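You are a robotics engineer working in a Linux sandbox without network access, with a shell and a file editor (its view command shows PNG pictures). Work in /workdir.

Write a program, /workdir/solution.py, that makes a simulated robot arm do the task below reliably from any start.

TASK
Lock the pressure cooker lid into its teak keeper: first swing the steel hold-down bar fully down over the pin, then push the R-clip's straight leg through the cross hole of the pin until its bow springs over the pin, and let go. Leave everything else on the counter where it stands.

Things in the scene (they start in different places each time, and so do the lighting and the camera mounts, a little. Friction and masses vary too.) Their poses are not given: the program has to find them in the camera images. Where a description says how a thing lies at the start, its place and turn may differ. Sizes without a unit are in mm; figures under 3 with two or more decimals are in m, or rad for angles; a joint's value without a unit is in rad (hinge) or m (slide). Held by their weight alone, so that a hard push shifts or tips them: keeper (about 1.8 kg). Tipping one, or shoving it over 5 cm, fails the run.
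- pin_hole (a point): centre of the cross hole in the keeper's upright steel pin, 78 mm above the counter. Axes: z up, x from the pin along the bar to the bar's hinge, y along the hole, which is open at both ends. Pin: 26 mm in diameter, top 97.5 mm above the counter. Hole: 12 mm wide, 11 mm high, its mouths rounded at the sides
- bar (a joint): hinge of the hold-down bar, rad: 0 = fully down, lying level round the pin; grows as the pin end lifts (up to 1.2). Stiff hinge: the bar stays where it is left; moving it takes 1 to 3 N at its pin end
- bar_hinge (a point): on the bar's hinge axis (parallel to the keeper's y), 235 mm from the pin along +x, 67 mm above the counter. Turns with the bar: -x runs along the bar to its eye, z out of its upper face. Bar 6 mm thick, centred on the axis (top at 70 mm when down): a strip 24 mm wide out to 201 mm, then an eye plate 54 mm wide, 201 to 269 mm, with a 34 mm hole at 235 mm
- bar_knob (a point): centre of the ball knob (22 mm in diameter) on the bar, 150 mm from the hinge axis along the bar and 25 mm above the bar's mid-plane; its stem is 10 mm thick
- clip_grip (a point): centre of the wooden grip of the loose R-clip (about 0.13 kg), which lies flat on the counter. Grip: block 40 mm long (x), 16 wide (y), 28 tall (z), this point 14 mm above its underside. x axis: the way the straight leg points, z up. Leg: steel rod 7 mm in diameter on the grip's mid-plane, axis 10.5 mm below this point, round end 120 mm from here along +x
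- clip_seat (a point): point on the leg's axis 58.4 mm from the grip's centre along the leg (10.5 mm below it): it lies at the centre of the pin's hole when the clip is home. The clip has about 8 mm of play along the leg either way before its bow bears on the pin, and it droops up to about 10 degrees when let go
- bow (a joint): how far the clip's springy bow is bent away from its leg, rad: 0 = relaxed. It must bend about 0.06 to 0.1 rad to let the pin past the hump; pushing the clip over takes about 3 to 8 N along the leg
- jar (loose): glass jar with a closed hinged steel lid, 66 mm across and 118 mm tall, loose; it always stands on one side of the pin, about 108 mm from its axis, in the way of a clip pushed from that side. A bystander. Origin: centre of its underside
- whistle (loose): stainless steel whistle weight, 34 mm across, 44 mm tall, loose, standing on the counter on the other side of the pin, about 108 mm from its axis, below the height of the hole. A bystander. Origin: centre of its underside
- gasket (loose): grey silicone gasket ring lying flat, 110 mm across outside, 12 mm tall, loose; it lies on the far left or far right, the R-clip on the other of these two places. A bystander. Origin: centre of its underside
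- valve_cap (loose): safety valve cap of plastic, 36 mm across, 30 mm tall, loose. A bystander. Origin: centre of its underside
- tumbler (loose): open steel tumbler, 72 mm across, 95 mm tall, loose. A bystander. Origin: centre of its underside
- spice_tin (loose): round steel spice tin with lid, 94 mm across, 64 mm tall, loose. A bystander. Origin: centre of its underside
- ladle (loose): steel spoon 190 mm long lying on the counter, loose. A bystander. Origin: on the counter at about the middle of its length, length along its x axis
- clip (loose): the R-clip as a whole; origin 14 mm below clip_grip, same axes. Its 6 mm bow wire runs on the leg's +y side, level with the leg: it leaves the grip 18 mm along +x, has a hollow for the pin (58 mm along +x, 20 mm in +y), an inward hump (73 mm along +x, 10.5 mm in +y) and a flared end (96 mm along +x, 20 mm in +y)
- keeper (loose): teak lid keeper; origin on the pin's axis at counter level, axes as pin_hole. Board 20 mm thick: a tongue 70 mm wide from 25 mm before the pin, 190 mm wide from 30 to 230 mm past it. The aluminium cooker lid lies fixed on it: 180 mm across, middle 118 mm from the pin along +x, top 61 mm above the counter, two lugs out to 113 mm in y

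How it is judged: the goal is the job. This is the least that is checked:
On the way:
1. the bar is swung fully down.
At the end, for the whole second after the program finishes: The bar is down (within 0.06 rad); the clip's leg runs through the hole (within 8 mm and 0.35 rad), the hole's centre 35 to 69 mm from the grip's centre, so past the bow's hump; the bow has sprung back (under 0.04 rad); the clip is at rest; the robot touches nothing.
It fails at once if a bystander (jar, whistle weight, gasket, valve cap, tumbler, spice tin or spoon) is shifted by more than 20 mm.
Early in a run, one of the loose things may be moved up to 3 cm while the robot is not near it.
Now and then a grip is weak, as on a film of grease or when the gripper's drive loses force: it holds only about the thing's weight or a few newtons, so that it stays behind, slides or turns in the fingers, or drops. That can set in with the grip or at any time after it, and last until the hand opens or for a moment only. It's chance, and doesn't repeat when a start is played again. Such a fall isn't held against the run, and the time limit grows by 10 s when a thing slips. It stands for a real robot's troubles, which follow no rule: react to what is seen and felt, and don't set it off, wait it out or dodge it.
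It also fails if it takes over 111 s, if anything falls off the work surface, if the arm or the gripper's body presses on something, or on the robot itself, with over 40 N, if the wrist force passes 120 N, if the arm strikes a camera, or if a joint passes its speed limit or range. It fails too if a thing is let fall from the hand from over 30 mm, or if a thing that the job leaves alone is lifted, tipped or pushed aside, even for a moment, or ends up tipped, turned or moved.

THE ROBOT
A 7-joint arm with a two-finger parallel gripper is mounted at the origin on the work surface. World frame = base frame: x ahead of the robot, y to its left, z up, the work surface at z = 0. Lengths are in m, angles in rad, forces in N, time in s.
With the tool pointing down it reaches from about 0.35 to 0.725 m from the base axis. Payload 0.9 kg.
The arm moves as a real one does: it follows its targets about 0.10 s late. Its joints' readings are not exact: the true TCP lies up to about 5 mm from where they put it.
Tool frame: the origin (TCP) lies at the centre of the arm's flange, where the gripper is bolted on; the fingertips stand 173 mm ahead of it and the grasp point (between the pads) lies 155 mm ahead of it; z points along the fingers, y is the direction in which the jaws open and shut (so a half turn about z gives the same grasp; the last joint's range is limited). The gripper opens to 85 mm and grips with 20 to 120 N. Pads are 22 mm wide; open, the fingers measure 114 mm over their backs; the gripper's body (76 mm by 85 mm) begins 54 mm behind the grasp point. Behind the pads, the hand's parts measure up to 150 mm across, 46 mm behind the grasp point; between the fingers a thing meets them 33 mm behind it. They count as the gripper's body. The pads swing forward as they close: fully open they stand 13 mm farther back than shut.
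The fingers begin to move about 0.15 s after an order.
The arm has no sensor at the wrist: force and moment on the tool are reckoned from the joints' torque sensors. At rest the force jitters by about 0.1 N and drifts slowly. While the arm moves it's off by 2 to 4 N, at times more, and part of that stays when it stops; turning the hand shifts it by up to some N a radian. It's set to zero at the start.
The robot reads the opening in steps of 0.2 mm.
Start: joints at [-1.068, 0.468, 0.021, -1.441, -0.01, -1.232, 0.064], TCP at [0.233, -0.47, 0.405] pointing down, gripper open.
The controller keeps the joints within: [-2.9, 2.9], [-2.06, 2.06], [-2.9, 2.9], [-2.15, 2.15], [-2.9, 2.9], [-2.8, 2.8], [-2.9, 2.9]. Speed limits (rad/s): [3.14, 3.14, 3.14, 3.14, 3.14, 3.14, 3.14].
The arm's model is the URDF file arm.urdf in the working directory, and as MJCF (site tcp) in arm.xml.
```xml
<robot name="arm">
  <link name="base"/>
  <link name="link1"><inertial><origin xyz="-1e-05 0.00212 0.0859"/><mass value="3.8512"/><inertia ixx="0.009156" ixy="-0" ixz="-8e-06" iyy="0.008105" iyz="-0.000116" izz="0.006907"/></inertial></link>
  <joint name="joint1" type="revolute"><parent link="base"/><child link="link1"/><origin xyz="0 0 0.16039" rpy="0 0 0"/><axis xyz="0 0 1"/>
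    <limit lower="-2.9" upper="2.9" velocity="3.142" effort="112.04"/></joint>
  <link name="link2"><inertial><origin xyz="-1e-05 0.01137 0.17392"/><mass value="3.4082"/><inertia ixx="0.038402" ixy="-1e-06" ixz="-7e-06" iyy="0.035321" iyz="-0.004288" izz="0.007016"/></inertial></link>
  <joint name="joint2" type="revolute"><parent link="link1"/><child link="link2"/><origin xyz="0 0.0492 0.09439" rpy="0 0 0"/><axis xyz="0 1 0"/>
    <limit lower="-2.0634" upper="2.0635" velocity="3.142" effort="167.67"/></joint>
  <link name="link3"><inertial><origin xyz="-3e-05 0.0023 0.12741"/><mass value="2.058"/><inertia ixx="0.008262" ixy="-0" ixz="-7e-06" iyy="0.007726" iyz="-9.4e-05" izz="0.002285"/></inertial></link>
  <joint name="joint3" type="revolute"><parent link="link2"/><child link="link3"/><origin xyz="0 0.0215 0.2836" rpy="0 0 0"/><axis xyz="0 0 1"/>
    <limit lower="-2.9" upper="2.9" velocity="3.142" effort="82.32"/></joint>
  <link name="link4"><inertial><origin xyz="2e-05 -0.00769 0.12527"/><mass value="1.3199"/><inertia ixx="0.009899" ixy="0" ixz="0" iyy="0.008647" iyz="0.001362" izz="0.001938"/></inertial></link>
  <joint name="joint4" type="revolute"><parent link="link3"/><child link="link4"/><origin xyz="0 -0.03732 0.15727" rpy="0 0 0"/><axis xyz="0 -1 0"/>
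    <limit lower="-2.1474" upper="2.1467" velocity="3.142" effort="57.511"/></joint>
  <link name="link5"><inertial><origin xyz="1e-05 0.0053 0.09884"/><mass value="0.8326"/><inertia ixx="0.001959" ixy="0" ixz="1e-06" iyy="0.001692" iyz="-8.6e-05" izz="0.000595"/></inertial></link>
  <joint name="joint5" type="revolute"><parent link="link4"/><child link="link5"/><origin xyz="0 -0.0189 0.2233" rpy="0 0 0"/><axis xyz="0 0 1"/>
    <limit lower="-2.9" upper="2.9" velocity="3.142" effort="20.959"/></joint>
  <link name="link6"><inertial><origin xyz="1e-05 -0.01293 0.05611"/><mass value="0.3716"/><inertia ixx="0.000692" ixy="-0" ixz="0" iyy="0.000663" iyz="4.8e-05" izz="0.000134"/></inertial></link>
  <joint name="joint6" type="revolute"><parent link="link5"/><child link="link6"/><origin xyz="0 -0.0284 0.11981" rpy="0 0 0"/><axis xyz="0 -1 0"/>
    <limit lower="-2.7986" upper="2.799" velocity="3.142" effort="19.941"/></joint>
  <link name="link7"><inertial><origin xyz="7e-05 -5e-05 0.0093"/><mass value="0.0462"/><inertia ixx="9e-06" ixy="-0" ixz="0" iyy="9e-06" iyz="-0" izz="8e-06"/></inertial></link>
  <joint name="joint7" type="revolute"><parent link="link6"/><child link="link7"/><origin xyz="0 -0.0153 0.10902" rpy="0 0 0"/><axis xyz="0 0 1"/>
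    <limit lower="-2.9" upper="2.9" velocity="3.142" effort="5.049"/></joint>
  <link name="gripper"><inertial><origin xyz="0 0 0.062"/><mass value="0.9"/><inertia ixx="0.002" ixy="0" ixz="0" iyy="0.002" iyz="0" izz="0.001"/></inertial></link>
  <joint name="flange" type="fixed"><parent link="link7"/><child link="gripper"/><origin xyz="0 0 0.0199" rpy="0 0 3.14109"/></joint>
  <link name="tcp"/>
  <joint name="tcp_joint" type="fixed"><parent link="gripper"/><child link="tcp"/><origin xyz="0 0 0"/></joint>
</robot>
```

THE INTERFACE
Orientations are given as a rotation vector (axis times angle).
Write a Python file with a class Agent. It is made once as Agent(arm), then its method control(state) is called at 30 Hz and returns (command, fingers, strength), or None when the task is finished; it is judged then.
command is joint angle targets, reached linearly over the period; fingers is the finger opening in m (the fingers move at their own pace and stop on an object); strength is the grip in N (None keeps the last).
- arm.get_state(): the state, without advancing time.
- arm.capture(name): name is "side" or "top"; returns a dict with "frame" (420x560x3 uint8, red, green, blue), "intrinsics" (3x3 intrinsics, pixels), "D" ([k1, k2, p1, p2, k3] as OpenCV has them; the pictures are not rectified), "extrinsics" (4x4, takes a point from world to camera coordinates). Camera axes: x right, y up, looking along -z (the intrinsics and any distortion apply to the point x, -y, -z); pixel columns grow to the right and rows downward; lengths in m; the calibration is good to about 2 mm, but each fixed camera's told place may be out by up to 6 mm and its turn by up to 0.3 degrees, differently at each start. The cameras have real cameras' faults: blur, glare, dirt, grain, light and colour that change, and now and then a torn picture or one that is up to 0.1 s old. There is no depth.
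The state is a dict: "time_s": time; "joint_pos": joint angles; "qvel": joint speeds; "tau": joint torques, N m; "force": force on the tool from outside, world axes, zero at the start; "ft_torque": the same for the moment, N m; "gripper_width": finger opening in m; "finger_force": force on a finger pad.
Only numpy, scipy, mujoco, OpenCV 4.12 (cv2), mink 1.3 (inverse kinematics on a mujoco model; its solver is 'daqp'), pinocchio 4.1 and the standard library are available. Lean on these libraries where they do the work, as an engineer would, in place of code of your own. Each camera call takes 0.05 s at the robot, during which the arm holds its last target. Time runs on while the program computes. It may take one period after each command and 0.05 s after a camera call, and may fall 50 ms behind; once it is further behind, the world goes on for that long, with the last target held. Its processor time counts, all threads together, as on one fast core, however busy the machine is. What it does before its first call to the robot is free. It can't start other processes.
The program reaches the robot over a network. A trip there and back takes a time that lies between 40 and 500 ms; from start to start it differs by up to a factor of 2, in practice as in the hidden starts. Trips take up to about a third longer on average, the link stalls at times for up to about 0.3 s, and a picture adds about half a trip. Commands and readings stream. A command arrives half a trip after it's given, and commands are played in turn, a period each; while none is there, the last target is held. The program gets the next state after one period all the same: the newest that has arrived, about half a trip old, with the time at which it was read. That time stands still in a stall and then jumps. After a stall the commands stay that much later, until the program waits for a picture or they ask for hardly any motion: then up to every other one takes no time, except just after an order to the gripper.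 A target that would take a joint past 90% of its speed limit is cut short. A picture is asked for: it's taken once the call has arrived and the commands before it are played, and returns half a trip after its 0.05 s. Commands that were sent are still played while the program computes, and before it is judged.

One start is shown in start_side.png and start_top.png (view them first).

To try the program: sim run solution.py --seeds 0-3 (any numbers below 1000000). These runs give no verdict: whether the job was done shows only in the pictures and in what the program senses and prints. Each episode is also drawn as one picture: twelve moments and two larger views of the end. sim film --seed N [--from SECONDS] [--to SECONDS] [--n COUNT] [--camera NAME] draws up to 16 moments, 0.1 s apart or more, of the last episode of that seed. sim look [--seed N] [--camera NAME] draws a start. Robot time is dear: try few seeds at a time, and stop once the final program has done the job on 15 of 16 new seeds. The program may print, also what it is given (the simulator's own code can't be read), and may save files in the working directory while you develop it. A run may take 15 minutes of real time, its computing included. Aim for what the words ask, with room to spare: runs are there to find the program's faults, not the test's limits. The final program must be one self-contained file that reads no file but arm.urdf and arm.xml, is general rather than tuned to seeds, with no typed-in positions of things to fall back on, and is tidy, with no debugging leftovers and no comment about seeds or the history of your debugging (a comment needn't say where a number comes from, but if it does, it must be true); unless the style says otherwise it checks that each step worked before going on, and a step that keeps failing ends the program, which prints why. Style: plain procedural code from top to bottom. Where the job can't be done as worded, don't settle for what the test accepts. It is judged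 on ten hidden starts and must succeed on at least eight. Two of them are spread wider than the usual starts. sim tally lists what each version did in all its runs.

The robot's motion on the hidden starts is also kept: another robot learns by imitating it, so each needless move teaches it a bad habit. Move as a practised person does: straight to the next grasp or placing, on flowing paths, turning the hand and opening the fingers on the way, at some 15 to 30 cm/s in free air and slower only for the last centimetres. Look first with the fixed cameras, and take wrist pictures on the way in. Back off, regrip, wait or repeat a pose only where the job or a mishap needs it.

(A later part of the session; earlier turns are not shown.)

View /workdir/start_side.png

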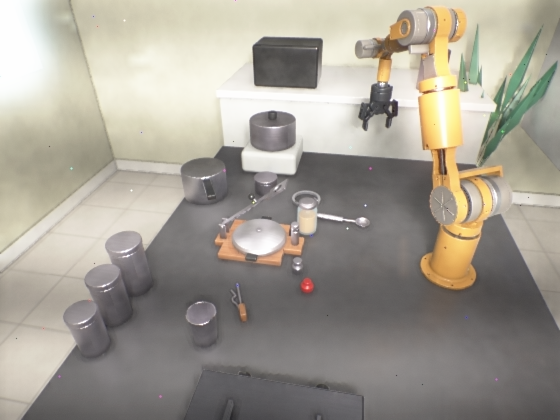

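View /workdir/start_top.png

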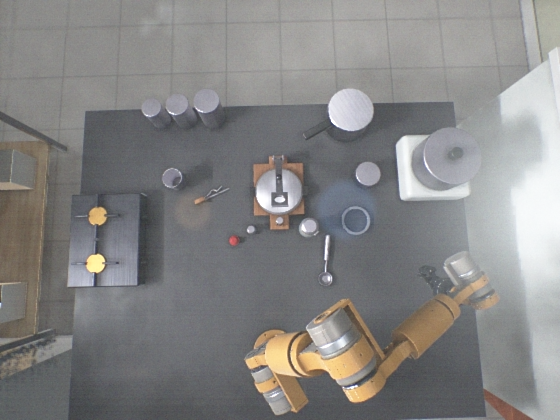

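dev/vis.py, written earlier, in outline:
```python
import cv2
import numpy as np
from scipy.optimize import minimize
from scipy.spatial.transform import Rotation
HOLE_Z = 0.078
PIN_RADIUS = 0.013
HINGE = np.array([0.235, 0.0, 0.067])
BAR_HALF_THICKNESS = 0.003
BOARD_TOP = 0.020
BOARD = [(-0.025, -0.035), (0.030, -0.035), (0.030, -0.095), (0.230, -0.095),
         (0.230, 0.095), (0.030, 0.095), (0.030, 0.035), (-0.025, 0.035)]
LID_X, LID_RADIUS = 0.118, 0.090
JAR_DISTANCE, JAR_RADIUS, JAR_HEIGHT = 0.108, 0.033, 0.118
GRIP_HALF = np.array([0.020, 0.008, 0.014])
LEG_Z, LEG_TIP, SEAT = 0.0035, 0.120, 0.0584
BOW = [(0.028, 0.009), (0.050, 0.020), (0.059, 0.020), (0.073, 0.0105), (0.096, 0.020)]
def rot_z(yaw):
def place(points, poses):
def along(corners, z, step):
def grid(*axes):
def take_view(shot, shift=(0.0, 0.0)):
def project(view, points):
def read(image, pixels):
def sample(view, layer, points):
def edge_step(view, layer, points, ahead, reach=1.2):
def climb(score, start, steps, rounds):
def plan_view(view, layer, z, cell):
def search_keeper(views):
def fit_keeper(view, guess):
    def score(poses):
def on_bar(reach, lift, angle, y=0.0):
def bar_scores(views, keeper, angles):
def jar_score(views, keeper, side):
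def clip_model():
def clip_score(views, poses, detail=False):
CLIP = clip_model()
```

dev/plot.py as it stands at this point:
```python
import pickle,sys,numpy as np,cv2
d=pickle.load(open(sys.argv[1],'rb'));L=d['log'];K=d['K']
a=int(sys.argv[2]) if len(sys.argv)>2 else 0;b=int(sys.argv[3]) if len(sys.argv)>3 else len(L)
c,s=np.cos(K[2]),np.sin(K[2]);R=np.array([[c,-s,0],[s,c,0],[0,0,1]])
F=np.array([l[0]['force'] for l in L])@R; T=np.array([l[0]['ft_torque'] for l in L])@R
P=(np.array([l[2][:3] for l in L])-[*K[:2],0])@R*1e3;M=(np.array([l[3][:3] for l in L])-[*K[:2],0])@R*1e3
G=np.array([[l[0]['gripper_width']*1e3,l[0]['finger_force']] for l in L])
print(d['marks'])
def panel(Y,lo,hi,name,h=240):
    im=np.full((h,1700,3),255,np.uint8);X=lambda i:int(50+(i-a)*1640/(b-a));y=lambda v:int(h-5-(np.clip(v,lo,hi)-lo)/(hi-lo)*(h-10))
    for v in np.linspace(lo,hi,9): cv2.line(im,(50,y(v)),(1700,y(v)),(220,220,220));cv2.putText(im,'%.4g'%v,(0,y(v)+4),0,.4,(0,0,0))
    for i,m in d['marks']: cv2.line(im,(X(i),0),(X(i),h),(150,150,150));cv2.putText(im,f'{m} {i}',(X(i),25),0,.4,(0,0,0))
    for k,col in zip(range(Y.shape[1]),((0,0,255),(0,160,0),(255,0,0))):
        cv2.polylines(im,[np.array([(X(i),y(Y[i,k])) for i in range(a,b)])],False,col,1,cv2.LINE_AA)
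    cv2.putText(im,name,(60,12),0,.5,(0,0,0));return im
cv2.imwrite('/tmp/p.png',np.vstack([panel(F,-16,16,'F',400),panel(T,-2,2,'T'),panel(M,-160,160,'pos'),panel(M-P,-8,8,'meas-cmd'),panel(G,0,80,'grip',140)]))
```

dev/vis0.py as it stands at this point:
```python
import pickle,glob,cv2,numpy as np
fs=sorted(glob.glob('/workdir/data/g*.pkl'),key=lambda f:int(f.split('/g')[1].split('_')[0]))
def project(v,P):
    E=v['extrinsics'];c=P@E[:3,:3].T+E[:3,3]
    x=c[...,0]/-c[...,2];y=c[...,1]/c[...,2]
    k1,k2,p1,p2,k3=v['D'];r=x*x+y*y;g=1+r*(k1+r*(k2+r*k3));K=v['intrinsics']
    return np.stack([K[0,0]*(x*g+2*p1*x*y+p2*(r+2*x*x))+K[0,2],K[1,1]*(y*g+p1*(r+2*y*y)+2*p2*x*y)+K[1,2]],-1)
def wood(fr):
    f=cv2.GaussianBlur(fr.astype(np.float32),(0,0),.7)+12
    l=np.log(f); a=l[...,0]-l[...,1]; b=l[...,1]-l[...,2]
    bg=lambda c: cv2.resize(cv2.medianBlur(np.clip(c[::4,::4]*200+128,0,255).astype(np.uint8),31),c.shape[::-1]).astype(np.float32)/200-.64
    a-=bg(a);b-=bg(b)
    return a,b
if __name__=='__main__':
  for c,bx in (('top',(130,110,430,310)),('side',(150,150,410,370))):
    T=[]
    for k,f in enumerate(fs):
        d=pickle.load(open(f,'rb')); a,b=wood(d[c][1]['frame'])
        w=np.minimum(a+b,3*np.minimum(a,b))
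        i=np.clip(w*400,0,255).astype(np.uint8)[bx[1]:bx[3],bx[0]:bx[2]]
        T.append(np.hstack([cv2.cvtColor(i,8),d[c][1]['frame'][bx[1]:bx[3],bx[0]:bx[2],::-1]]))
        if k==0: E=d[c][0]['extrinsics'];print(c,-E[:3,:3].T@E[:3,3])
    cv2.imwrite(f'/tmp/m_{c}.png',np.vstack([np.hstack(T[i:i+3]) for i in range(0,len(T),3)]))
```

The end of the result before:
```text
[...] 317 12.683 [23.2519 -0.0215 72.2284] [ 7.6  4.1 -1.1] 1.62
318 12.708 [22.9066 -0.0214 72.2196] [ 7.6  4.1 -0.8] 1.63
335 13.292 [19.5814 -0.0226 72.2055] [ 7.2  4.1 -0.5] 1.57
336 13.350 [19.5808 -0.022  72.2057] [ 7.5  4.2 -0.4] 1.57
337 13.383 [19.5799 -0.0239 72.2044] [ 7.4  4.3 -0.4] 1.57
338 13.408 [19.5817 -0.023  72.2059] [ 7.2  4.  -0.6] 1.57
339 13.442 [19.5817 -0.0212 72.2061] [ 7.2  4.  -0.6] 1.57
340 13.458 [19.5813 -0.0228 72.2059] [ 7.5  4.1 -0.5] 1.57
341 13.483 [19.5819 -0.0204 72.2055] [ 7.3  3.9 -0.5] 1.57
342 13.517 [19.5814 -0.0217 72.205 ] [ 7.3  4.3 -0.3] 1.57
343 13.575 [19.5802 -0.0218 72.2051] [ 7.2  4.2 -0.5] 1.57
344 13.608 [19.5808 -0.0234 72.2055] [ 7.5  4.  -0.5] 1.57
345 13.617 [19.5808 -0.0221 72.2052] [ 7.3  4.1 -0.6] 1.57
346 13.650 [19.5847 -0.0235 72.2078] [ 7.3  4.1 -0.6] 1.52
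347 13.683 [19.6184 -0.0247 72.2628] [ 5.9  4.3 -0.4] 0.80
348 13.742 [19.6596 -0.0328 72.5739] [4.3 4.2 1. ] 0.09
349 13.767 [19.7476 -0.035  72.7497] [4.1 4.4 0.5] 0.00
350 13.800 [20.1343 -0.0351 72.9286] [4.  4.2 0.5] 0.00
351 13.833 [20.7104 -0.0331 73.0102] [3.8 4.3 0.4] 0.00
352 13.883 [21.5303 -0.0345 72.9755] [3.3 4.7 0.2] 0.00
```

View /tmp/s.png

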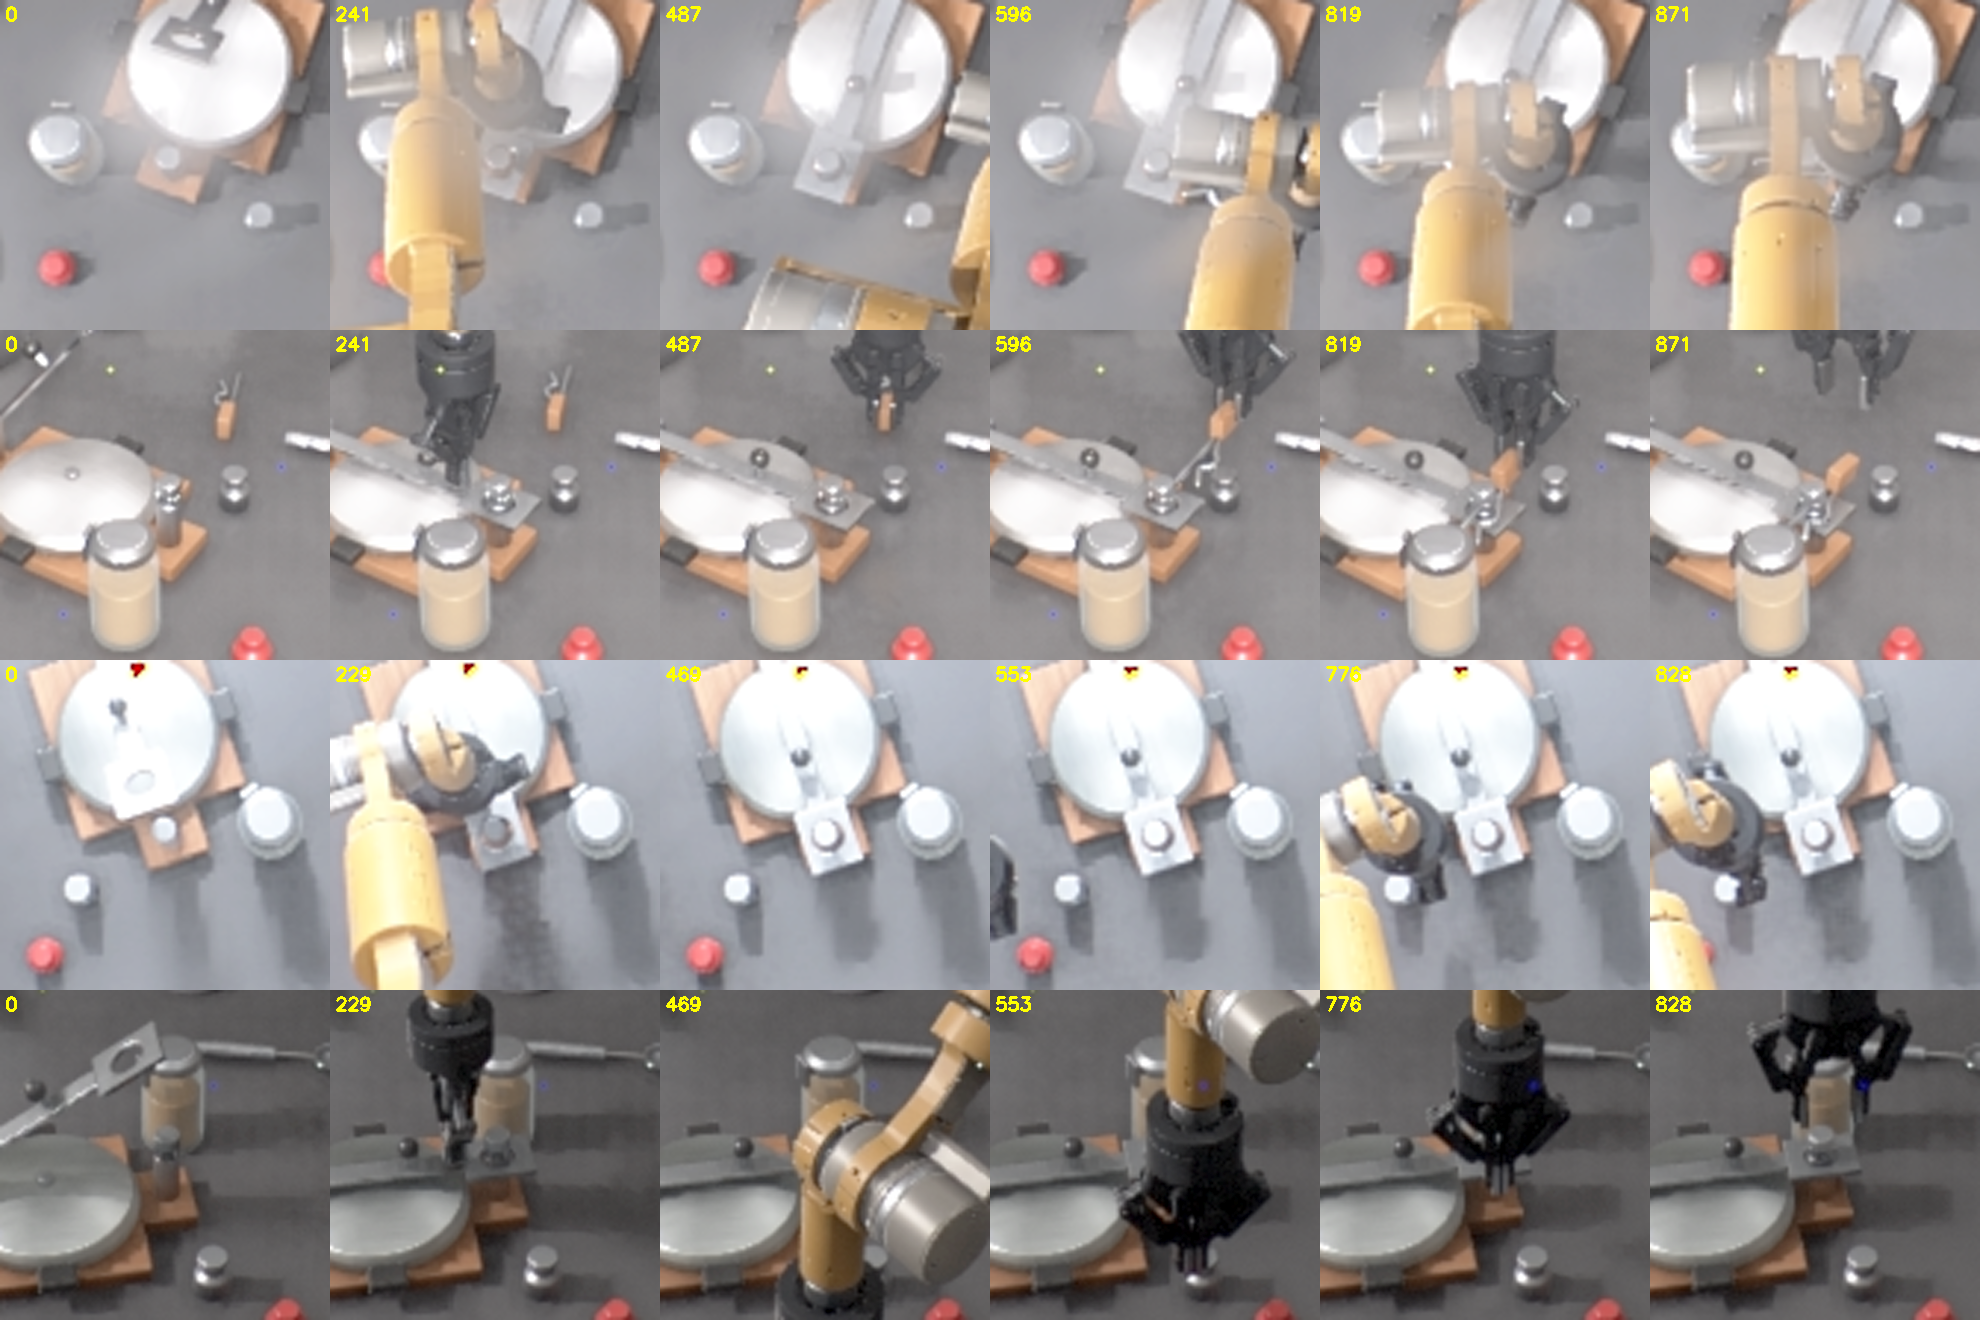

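```bash
cd /workdir; python - <<'E'
import sys;sys.path.insert(0,'/workdir/dev')
from vis import *
import pickle
np.set_printoptions(precision=2,suppress=True,linewidth=200)
d=pickle.load(open('data/r14403658.pkl','rb'));L=d['log'];R=rot_z(d['K'][2])
for i in range(596,850,3):
    s=L[i][0];p=(L[i][3][:3]-[*d['K'][:2],0])@R;print(i,'%.3f'%s['time_s'],p*1e3,(s['force']@R).round(1),s['ft_torque']@R,'%.2f %.2f'%(s['finger_force'],s['gripper_width']*1e3))
E
sim film --seed 0 --from 24 --to 36 --n 6 --camera side; sim film --seed 1 --from 0 --to 7 --n 15 --camera top
```

```text
596 22.608 [   0.53 -154.9    82.  ] [-3.4 -8.4 -1.1] [-1.53  0.58  0.44] 78.00 13.76
599 23.750 [  -0.03 -155.02   80.5 ] [-3.2 -8.4 -1.6] [-1.51  0.49  0.43] 78.00 13.76
602 23.842 [  -0.03 -155.02   80.5 ] [-2.9 -8.5 -1.3] [-1.53  0.5   0.42] 78.00 13.76
605 23.933 [  -0.03 -155.02   80.5 ] [-2.9 -8.4 -1.6] [-1.53  0.5   0.43] 78.00 13.76
608 24.058 [  -0.   -155.11   80.52] [-2.7 -8.5 -1.7] [-1.52  0.46  0.42] 78.00 13.76
611 24.058 [  -0.   -155.11   80.52] [-2.7 -8.5 -1.7] [-1.52  0.46  0.42] 78.00 13.76
614 24.058 [  -0.   -155.11   80.52] [-2.7 -8.5 -1.7] [-1.52  0.46  0.42] 78.00 13.76
617 24.325 [  -0.64 -151.95   80.07] [-1.9 -9.7 -1.3] [-1.75  0.33  0.48] 78.00 13.76
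620 24.450 [  -0.76 -151.29   80.01] [ -1.6 -10.1  -1.5] [-1.81  0.31  0.5 ] 78.00 13.76
623 24.533 [  -0.79 -151.11   80.01] [ -1.9 -10.2  -1.3] [-1.8   0.33  0.48] 78.00 13.76
626 24.642 [  -0.85 -149.76   80.  ] [ -2.5 -10.   -1.3] [-1.78  0.44  0.49] 78.00 13.76
629 24.758 [  -0.27 -147.78   80.16] [-3.8 -9.8 -1.6] [-1.76  0.63  0.5 ] 78.00 13.76
632 24.850 [  -0.17 -146.34   80.29] [ -3.5 -10.2  -1.7] [-1.81  0.58  0.52] 78.00 13.76
635 24.942 [  -0.09 -144.94   80.37] [ -3.6 -10.   -1.9] [-1.8   0.62  0.49] 78.00 13.76
638 25.050 [  -0.04 -143.31   80.43] [ -3.2 -10.5  -2. ] [-1.88  0.57  0.52] 78.00 13.76
641 25.142 [  -0.02 -141.94   80.47] [ -3.2 -10.3  -2.2] [-1.83  0.52  0.5 ] 78.00 13.76
644 25.258 [  -0.   -140.19   80.49] [ -3.5 -10.4  -2.7] [-1.89  0.55  0.53] 78.00 13.76
647 25.342 [   0.   -138.94   80.5 ] [ -3.7 -10.   -2.7] [-1.83  0.57  0.52] 78.00 13.76
650 25.442 [   0.01 -137.44   80.51] [ -3.1 -10.   -2.4] [-1.81  0.48  0.51] 78.00 13.76
653 25.558 [   0.01 -135.7    80.51] [ -3.6 -10.5  -2. ] [-1.91  0.56  0.53] 78.00 13.76
656 25.650 [   0.01 -134.32   80.51] [ -3.  -10.5  -1.8] [-1.87  0.52  0.51] 78.00 13.76
659 25.725 [   0.01 -133.2    80.51] [ -3.3 -10.6  -1. ] [-1.87  0.56  0.52] 78.00 13.76
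662 25.850 [   0.01 -131.32   80.51] [ -3.5 -10.6  -1.1] [-1.88  0.61  0.54] 78.00 13.76
665 25.958 [   0.01 -129.69   80.51] [ -3.1 -11.1  -0.9] [-1.93  0.54  0.53] 78.00 13.76
668 26.058 [  -0.01 -127.96   80.49] [ -3.2 -10.5   0.1] [-1.85  0.59  0.51] 78.00 13.76
671 26.108 [  -0.01 -127.2    80.49] [ -2.9 -10.5  -0.1] [-1.85  0.57  0.52] 78.00 13.76
674 26.242 [  -0.01 -125.2    80.49] [ -3.3 -11.1  -0.8] [-1.96  0.58  0.56] 78.00 13.76
677 26.333 [  -0.01 -123.83   80.49] [ -3.3 -11.1  -1.4] [-1.98  0.59  0.55] 78.00 13.76
680 26.450 [  -0.01 -122.08   80.49] [ -3.5 -11.6  -1.4] [-2.08  0.6   0.58] 78.00 13.76
683 26.558 [  -0.01 -120.46   80.49] [ -3.7 -11.3  -1.5] [-2.08  0.62  0.58] 78.00 13.76
686 26.658 [  -0.01 -118.96   80.49] [ -3.9 -11.9  -1.6] [-2.13  0.64  0.6 ] 78.00 13.76
689 26.758 [  -0.01 -117.45   80.49] [ -3.3 -12.3  -2.2] [-2.17  0.53  0.6 ] 78.00 13.76
692 26.858 [  -0.01 -115.96   80.49] [ -3.5 -12.6  -2.1] [-2.25  0.55  0.62] 78.00 13.76
695 26.917 [  -0.01 -115.08   80.49] [ -3.4 -12.6  -2.2] [-2.25  0.56  0.63] 78.00 13.76
698 26.917 [  -0.01 -115.08   80.49] [ -3.4 -12.6  -2.2] [-2.25  0.56  0.63] 78.00 13.76
701 27.158 [  -0.02 -111.46   80.49] [ -2.9 -11.6  -2.5] [-2.06  0.45  0.57] 78.00 13.76
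704 27.242 [  -0.02 -110.28   80.49] [ -3.2 -11.1  -2.3] [-2.01  0.48  0.58] 78.00 13.76
707 27.350 [  -0.15 -108.72   80.45] [ -2.8 -11.6  -3.1] [-2.05  0.44  0.59] 78.02 13.76
710 27.450 [  -0.24 -107.26   80.41] [ -3.  -11.4  -2.5] [-2.02  0.46  0.58] 78.03 13.76
713 27.550 [  -0.31 -105.79   80.39] [ -3.7 -11.4  -2.2] [-2.04  0.59  0.63] 78.05 13.76
716 27.658 [  -0.37 -104.2    80.36] [ -4.2 -11.4  -2.4] [-2.09  0.72  0.66] 78.07 13.76
719 27.733 [  -0.42 -103.11   80.35] [ -4.5 -12.   -2.6] [-2.2   0.74  0.7 ] 78.09 13.76
722 27.842 [  -0.47 -101.5    80.32] [ -5.3 -12.   -2.6] [-2.16  0.91  0.72] 78.11 13.76
725 27.958 [ -0.43 -99.66  80.34] [ -6.2 -12.1  -2.5] [-2.16  1.06  0.78] 78.13 13.76
728 28.042 [ -0.41 -98.39  80.36] [ -6.2 -12.2  -2. ] [-2.18  1.12  0.78] 78.14 13.76
731 28.142 [ -0.42 -96.93  80.35] [ -6.6 -12.1  -2.3] [-2.2   1.16  0.79] 78.17 13.76
734 28.258 [ -0.44 -95.17  80.34] [ -7.3 -11.4  -2.8] [-2.1   1.25  0.85] 78.18 13.76
737 28.350 [ -0.33 -93.62  80.38] [ -6.7 -11.1  -2.2] [-1.94  1.21  0.84] 78.24 13.76
740 28.417 [ -0.24 -92.55  80.43] [ -7.  -10.5  -2.1] [-1.9   1.19  0.84] 78.16 13.76
743 28.417 [ -0.24 -92.55  80.43] [ -7.  -10.5  -2.1] [-1.9   1.19  0.84] 78.16 13.76
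746 28.417 [ -0.24 -92.55  80.43] [ -7.  -10.5  -2.1] [-1.9   1.19  0.84] 78.16 13.76
749 28.717 [  0.67 -87.73  80.75] [-4.1 -8.5 -2.4] [-1.51  0.7   0.59] 78.08 13.76
752 28.842 [  0.87 -86.12  80.8 ] [-4.  -8.4 -2.7] [-1.57  0.64  0.51] 78.07 13.76
755 28.958 [  0.82 -85.07  80.78] [-3.3 -9.8 -2.3] [-1.77  0.53  0.49] 78.09 13.76
758 29.025 [  0.68 -84.18  80.73] [-3.3 -9.5 -2.2] [-1.72  0.49  0.47] 78.09 13.76
761 29.150 [  0.38 -82.31  80.62] [ -2.9 -10.5  -2.4] [-1.89  0.47  0.51] 78.09 13.76
764 29.258 [  0.22 -80.65  80.56] [ -3.1 -10.2  -2.6] [-1.87  0.43  0.52] 78.09 13.76
767 29.333 [  0.15 -79.52  80.54] [ -2.9 -10.5  -2.2] [-1.86  0.45  0.51] 78.09 13.76
770 29.450 [  0.09 -77.76  80.52] [ -3.  -10.4  -2.9] [-1.89  0.41  0.5 ] 78.10 13.76
773 29.558 [  0.06 -76.14  80.51] [ -3.6 -10.4  -2.8] [-1.86  0.53  0.52] 78.10 13.76
776 29.650 [  0.05 -74.77  80.51] [ -3.  -10.5  -3.6] [-1.9   0.44  0.52] 78.10 13.76
779 29.733 [  0.04 -73.52  80.5 ] [ -2.8 -10.1  -3.1] [-1.82  0.39  0.51] 78.10 13.76
782 29.850 [ -0.36 -71.98  80.38] [ -3.7 -10.4  -3. ] [-1.94  0.59  0.55] 78.12 13.76
785 29.925 [ -0.61 -71.01  80.28] [ -4.6 -11.3  -2.9] [-2.06  0.78  0.6 ] 78.14 13.76
788 30.050 [ -0.91 -69.34  80.14] [ -4.8 -12.   -2.8] [-2.23  0.79  0.65] 78.14 13.76
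791 30.125 [ -0.67 -68.09  80.19] [ -5.1 -11.7  -2.7] [-2.2   0.86  0.65] 78.08 13.76
794 30.150 [ -0.59 -67.66  80.22] [ -4.9 -11.8  -2.5] [-2.15  0.83  0.63] 78.05 13.76
797 30.342 [ -0.13 -64.54  80.42] [ -4.4 -11.6  -2.7] [-2.14  0.74  0.61] 78.08 13.76
800 30.433 [ -0.04 -63.11  80.49] [ -3.9 -11.9  -2.5] [-2.14  0.67  0.61] 78.14 13.76
803 30.542 [ -0.05 -61.57  80.5 ] [ -3.9 -12.5  -2.3] [-2.3   0.69  0.6 ] 78.19 13.76
806 30.658 [ -0.17 -59.84  80.45] [ -4.2 -12.4  -2. ] [-2.27  0.79  0.63] 78.19 13.76
809 30.742 [ -0.28 -58.57  80.41] [ -5.3 -11.8  -1.6] [-2.17  0.93  0.64] 78.19 13.76
812 30.850 [ -0.25 -56.88  80.4 ] [ -4.5 -12.   -1.2] [-2.21  0.87  0.63] 78.13 13.76
815 30.925 [ -0.17 -55.63  80.42] [ -5.  -12.5  -0.9] [-2.27  0.94  0.65] 78.11 13.76
818 31.050 [ -0.01 -54.35  80.47] [ -4.8 -12.4  -1.5] [-2.31  0.85  0.65] 78.09 13.76
821 32.183 [ -0.02 -54.33  80.48] [ -4.4 -12.5  -1.3] [-2.28  0.84  0.64] 78.08 13.76
824 32.308 [ -0.03 -54.33  80.48] [ -4.3 -12.5  -1.5] [-2.26  0.85  0.64] 78.08 13.76
827 32.392 [ -0.02 -54.33  80.48] [ -4.6 -12.3  -1.3] [-2.27  0.87  0.64] 78.08 13.76
830 32.458 [ -0.03 -54.33  80.48] [ -4.6 -12.4  -1.3] [-2.27  0.84  0.65] 78.08 13.76
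833 32.592 [  0.12 -54.2   80.54] [ -2.2 -10.8   0.2] [-1.8   0.4   0.52] 0.00 17.30
836 32.692 [  0.92 -53.71  80.97] [ -2.9 -10.8   1. ] [-1.8   0.51  0.53] 0.00 32.18
839 32.792 [  0.95 -53.7   80.98] [ -3.  -10.8   0.9] [-1.8   0.52  0.52] 0.00 39.99
842 32.908 [  0.95 -53.7   80.98] [ -2.9 -10.6   0.7] [-1.8   0.54  0.53] 0.00 39.99
845 33.000 [  0.95 -53.7   80.98] [ -2.8 -10.6   1. ] [-1.81  0.53  0.53] 0.00 39.99
848 33.083 [  0.95 -53.7   80.98] [ -2.8 -10.7   0.8] [-1.8   0.54  0.52] 0.00 39.99
picture: /workdir/pics/part_0_0.png
picture: /workdir/pics/part_1_1.png
```

```bash
cd /workdir; cat > dev/tau.py <<'E'
import pickle,sys,numpy as np,cv2,mujoco
exec(open('/workdir/dev/plot.py').read().split("cv2.imwrite")[0])
m=mujoco.MjModel.from_xml_path('arm.xml');D=mujoco.MjData(m);res=[];Ff=[]
for l in L:
    D.qpos[:]=l[0]['joint_pos'];mujoco.mj_forward(m,D);res.append(D.qfrc_bias-l[0]['tau'])
res=np.array(res);res-=res[a]
cv2.imwrite('/tmp/p.png',np.vstack([panel(F-F[a],-8,8,'F',300),panel(res[:,:3],-3,3,'123',300),panel(res[:,3:6],-1.5,1.5,'456',300),panel(res[:,6:],-.4,.4,'7',200),panel(M,-160,160,'pos',150)]))
E
python dev/tau.py data/r14401787.pkl 553 800; cp /tmp/p.png /tmp/p1.png; python dev/tau.py data/r14403658.pkl 600 850
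```

View /tmp/p.png

View /tmp/p1.png

View /workdir/pics/part_1_1.png

```text
[(0, 'go'), (110, 'press'), (198, 'lift'), (229, 'touch'), (327, 'back'), (357, 'toclip'), (433, 'grip'), (469, 'carry'), (553, 'insert'), (776, 'open')]
[(0, 'go'), (121, 'press'), (210, 'lift'), (241, 'touch'), (350, 'back'), (380, 'toclip'), (451, 'grip'), (487, 'carry'), (596, 'insert'), (819, 'open')]
```

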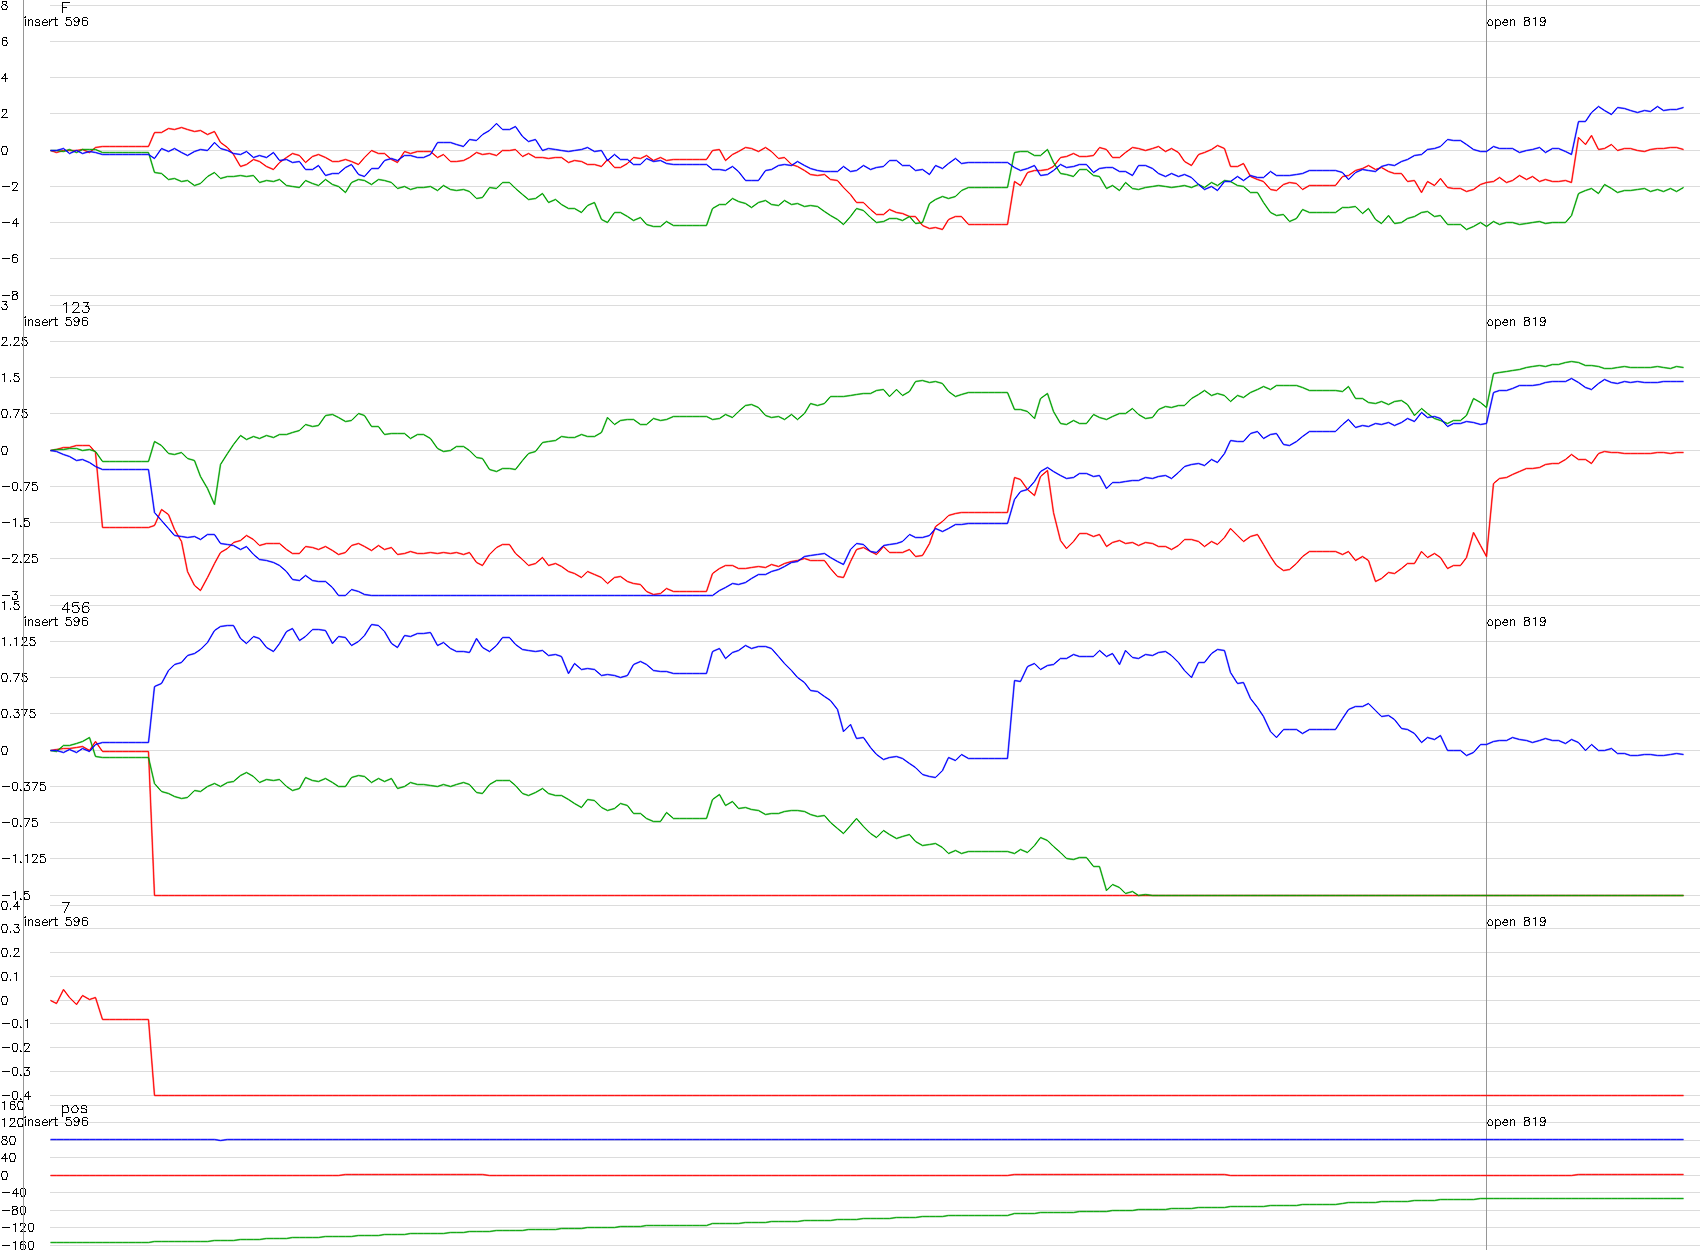

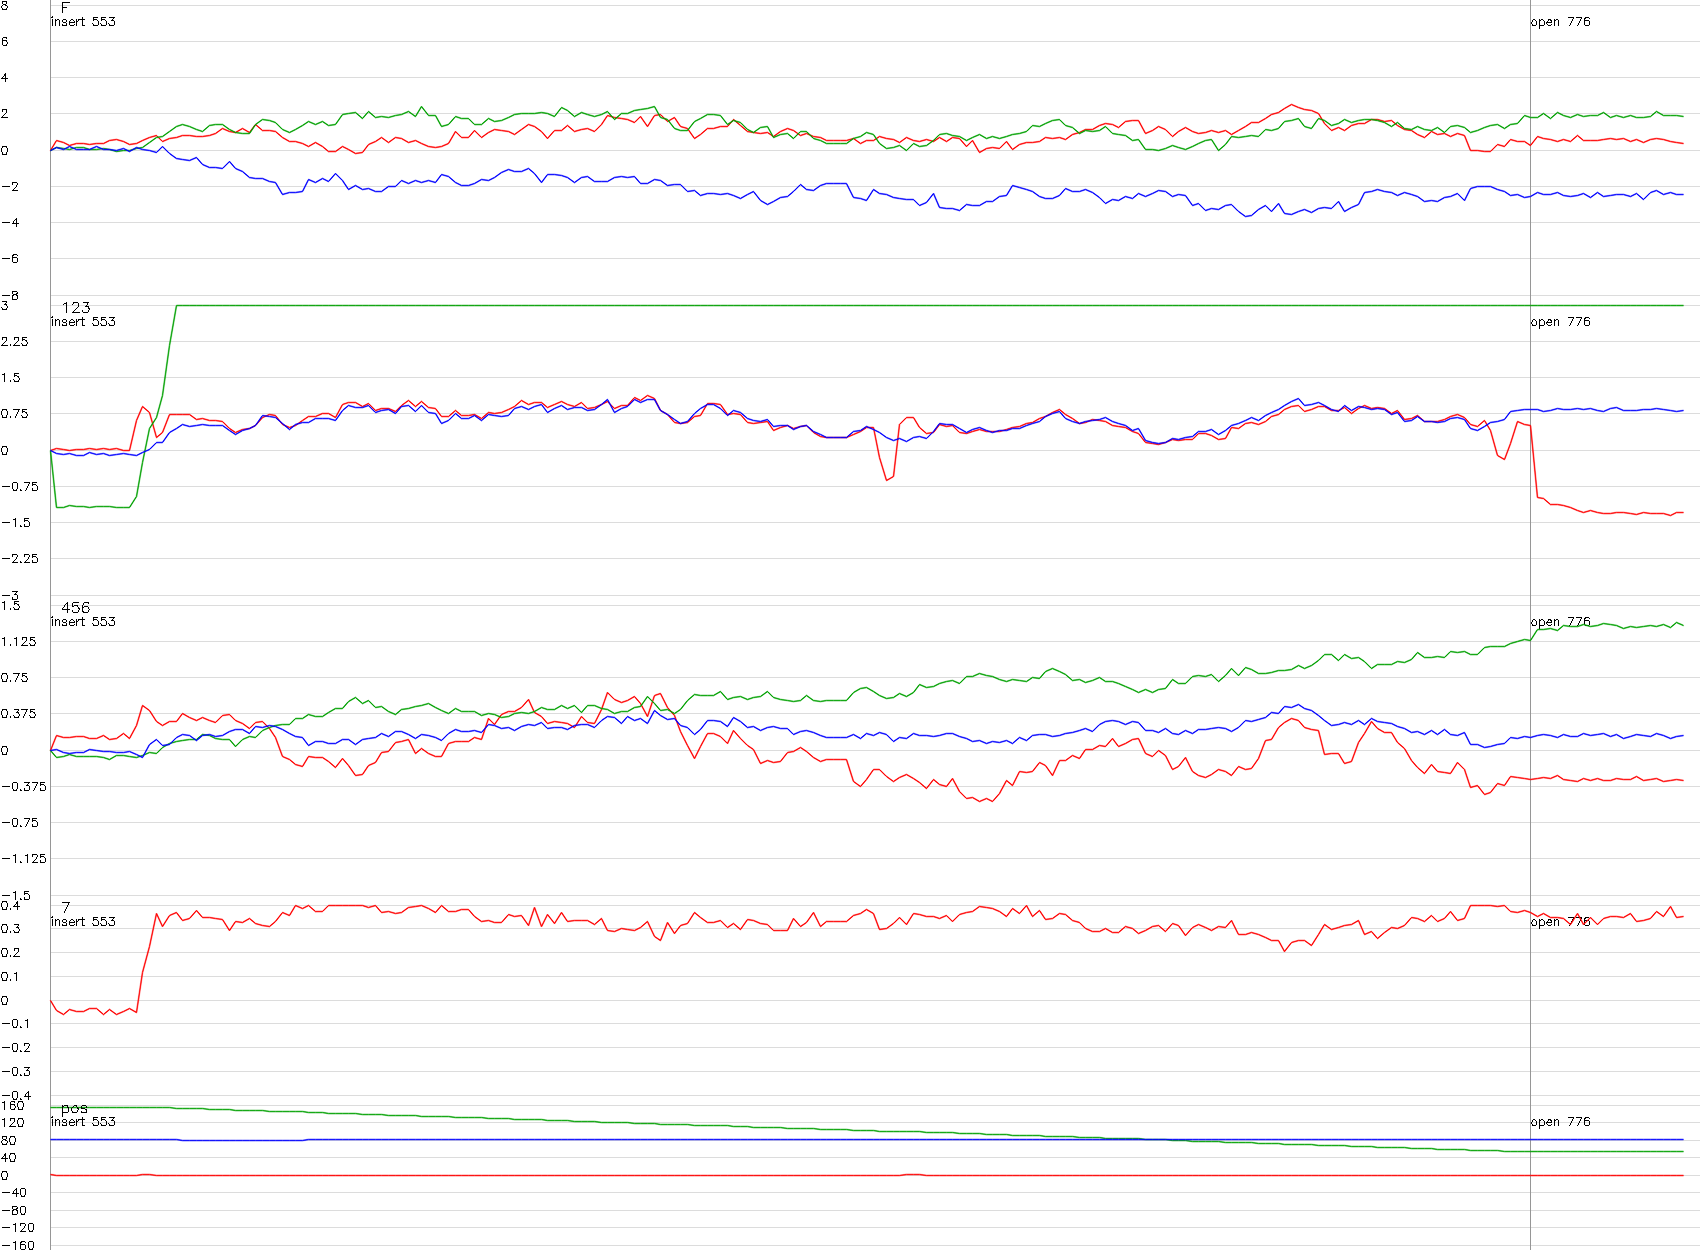

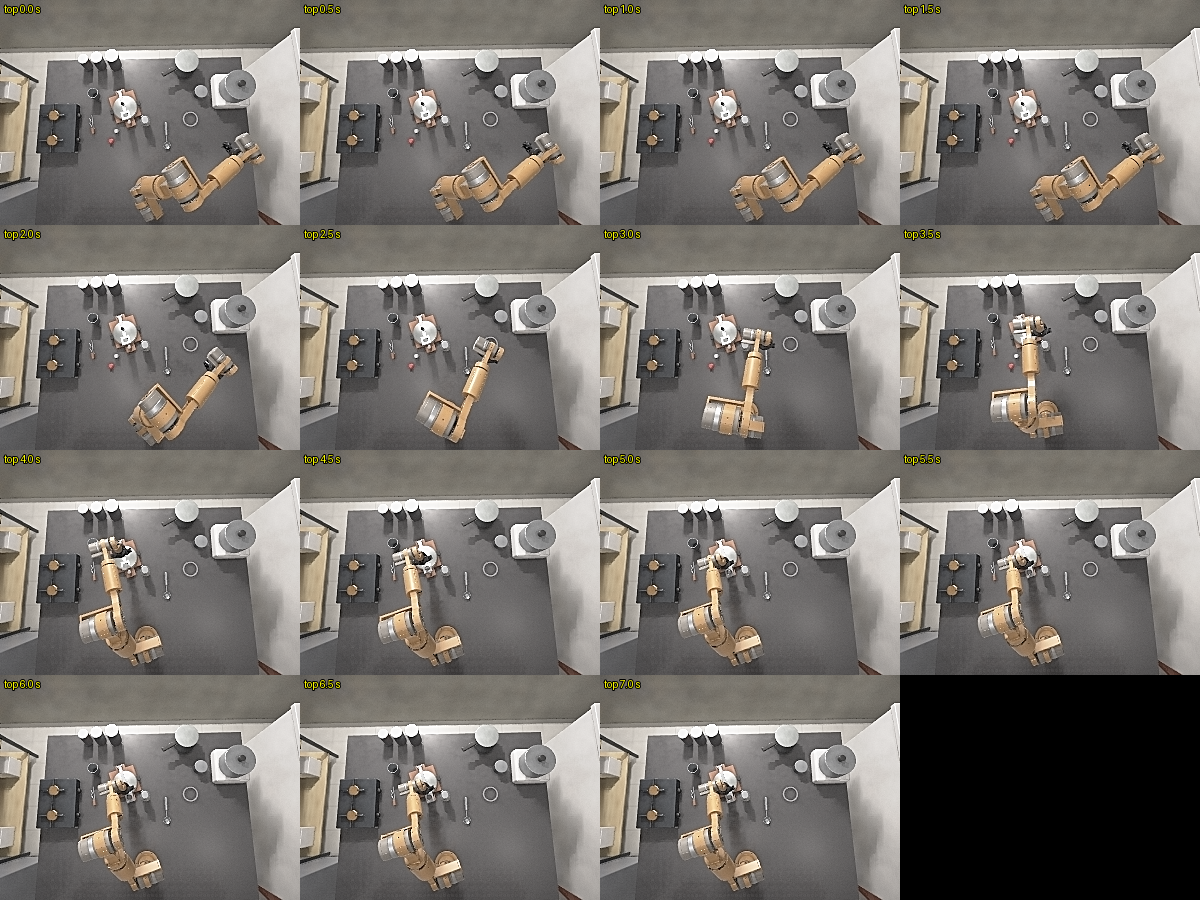

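```bash
cd /workdir; cat > dev/near.py <<'E'
import sys;sys.path.insert(0,'/workdir/dev')
from vis import *
import pickle,glob,time
np.set_printoptions(precision=3,suppress=True,linewidth=200)
fs=sorted(glob.glob('/workdir/data/g*.pkl'),key=lambda f:int(f.split('/g')[1].split('_')[0]))
def rim(views,spots,r,h):
    t=np.linspace(0,2*np.pi,24,endpoint=False)
    a,b=[np.stack([r*np.cos(a),r*np.sin(a),0*a+h],-1) for a in (t,t+.1)]
    s=0
    sp=np.c_[spots,0*spots[:,0]][:,None]
    for v in views:
        ac,le=edge_step(v,'grey',sp+a,sp+b);s=s+(np.tanh(abs(ac)/.15)-np.tanh(abs(le)/.15)).mean(-1)
    return s
for k,f in enumerate(fs):
    d=pickle.load(open(f,'rb'));vs=[take_view(d[c][0]) for c in ('top','side')]
    g=search_keeper(vs); (a,sa),(b,sb)=[fit_keeper(v,g) for v in vs]
    K=a+(b-a)*[.5,.3,.4]
    vs[0]['eye'][:2]+=(K-a)[:2];vs[1]['eye'][:2]+=(K-b)[:2]
    C=find_clip(vs,K)[0][0];o=[]
    for r,h,sp in ((.047,.064,grid(np.arange(.5,.8,.003),np.arange(-.52,-.25,.003))),(.036,.095,grid(np.arange(.5,.8,.003),np.arange(.25,.5,.003)))):
        s=rim(vs,sp,r,h);p=sp[s.argmax()];o+=[p,'%.2f'%s.max(),((p-C[:2])@rot_z(C[2])[:2,:2]*1e3).round()]
    print(k,C,'mid',place([[.05,0,0]],C)[0,:2],*o,'inK',((C[:2]-K[:2])@rot_z(K[2])[:2,:2]*1e3).round())
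E
python dev/near.py
```

```text
0 [ 0.5   -0.173  4.715] mid [ 0.5   -0.223] [ 0.701 -0.406] 1.14 [234. 201.] [0.692 0.367] 1.13 [-539.  194.] inK [  56. -221.]
1 [0.395 0.382 0.148] mid [0.444 0.389] [ 0.659 -0.397] 1.14 [ 147. -809.] [0.653 0.37 ] 1.13 [253. -50.] inK [ 38. 271.]
2 [0.515 0.262 0.203] mid [0.564 0.272] [ 0.698 -0.379] 1.08 [  50. -664.] [0.659 0.358] 0.74 [160.  66.] inK [-32. 381.]
3 [0.453 0.311 4.822] mid [0.458 0.261] [ 0.71 -0.34] 1.17 [675. 184.] [0.701 0.367] 0.99 [-29. 253.] inK [-171.  270.]
4 [ 0.629 -0.351  1.795] mid [ 0.617 -0.303] [ 0.56  -0.415] 1.12 [-47.  81.] [0.665 0.367] 0.79 [ 692. -195.] inK [ 149. -330.]
5 [0.439 0.364 0.15 ] mid [0.488 0.371] [ 0.722 -0.388] 0.89 [ 168. -786.] [0.659 0.421] 0.84 [227.  23.] inK [-108.  216.]
6 [ 0.66  -0.204  3.453] mid [ 0.612 -0.219] [ 0.686 -0.358] 1.12 [ 22. 155.] [0.656 0.394] 1.16 [-179. -571.] inK [ 164. -157.]
7 [ 0.578 -0.193  4.107] mid [ 0.55  -0.235] [ 0.659 -0.394] 1.16 [119. 181.] [0.665 0.388] 0.97 [-528. -259.] inK [ 126. -228.]
8 [ 0.516 -0.361  1.603] mid [ 0.514 -0.312] [ 0.68  -0.397] 1.19 [ -41. -163.] [0.641 0.388] 1.24 [ 745. -149.] inK [ -20. -386.]
9 [ 0.614 -0.186  5.475] mid [ 0.649 -0.222] [ 0.659 -0.4  ] 1.07 [ 186. -115.] [0.683 0.349] 0.92 [-339.  419.] inK [  96. -220.]
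10 [0.452 0.301 0.693] mid [0.49  0.333] [ 0.662 -0.4  ] 1.19 [-286. -674.] [0.635 0.409] 0.82 [210. -34.] inK [-141.  262.]
11 [ 0.56  -0.216  5.39 ] mid [ 0.591 -0.255] [ 0.68  -0.391] 0.77 [212. -16.] [0.698 0.37 ] 0.91 [-370.  475.] inK [ 158. -221.]
12 [ 0.603 -0.235  2.015] mid [ 0.582 -0.19 ] [ 0.695 -0.361] 1.07 [-153.  -29.] [0.707 0.415] 1.22 [ 542. -373.] inK [ 252. -333.]
13 [ 0.433 -0.35   1.158] mid [ 0.453 -0.304] [ 0.701 -0.352] 1.15 [ 106. -246.] [0.626 0.379] 1.17 [745. 116.] inK [   3. -394.]
14 [0.565 0.228 0.988] mid [0.593 0.27 ] [ 0.719 -0.382] 1.17 [-424. -465.] [0.638 0.406] 1.05 [189.  37.] inK [167. 307.]
15 [ 0.439 -0.465  1.275] mid [ 0.454 -0.418] [ 0.695 -0.376] 1.01 [ 160. -219.] [0.647 0.37 ] 1.22 [860.  45.] inK [ 121. -602.]
16 [ 0.623 -0.284  2.948] mid [ 0.574 -0.274] [ 0.677 -0.415] 1.15 [-78. 118.] [0.719 0.367] 1.03 [  31. -657.] inK [ 159. -212.]
17 [0.38  0.319 4.37 ] mid [0.363 0.272] [ 0.662 -0.361] 1.07 [546. 494.] [0.695 0.37 ] 0.80 [-154.  280.] inK [-156.  304.]
```

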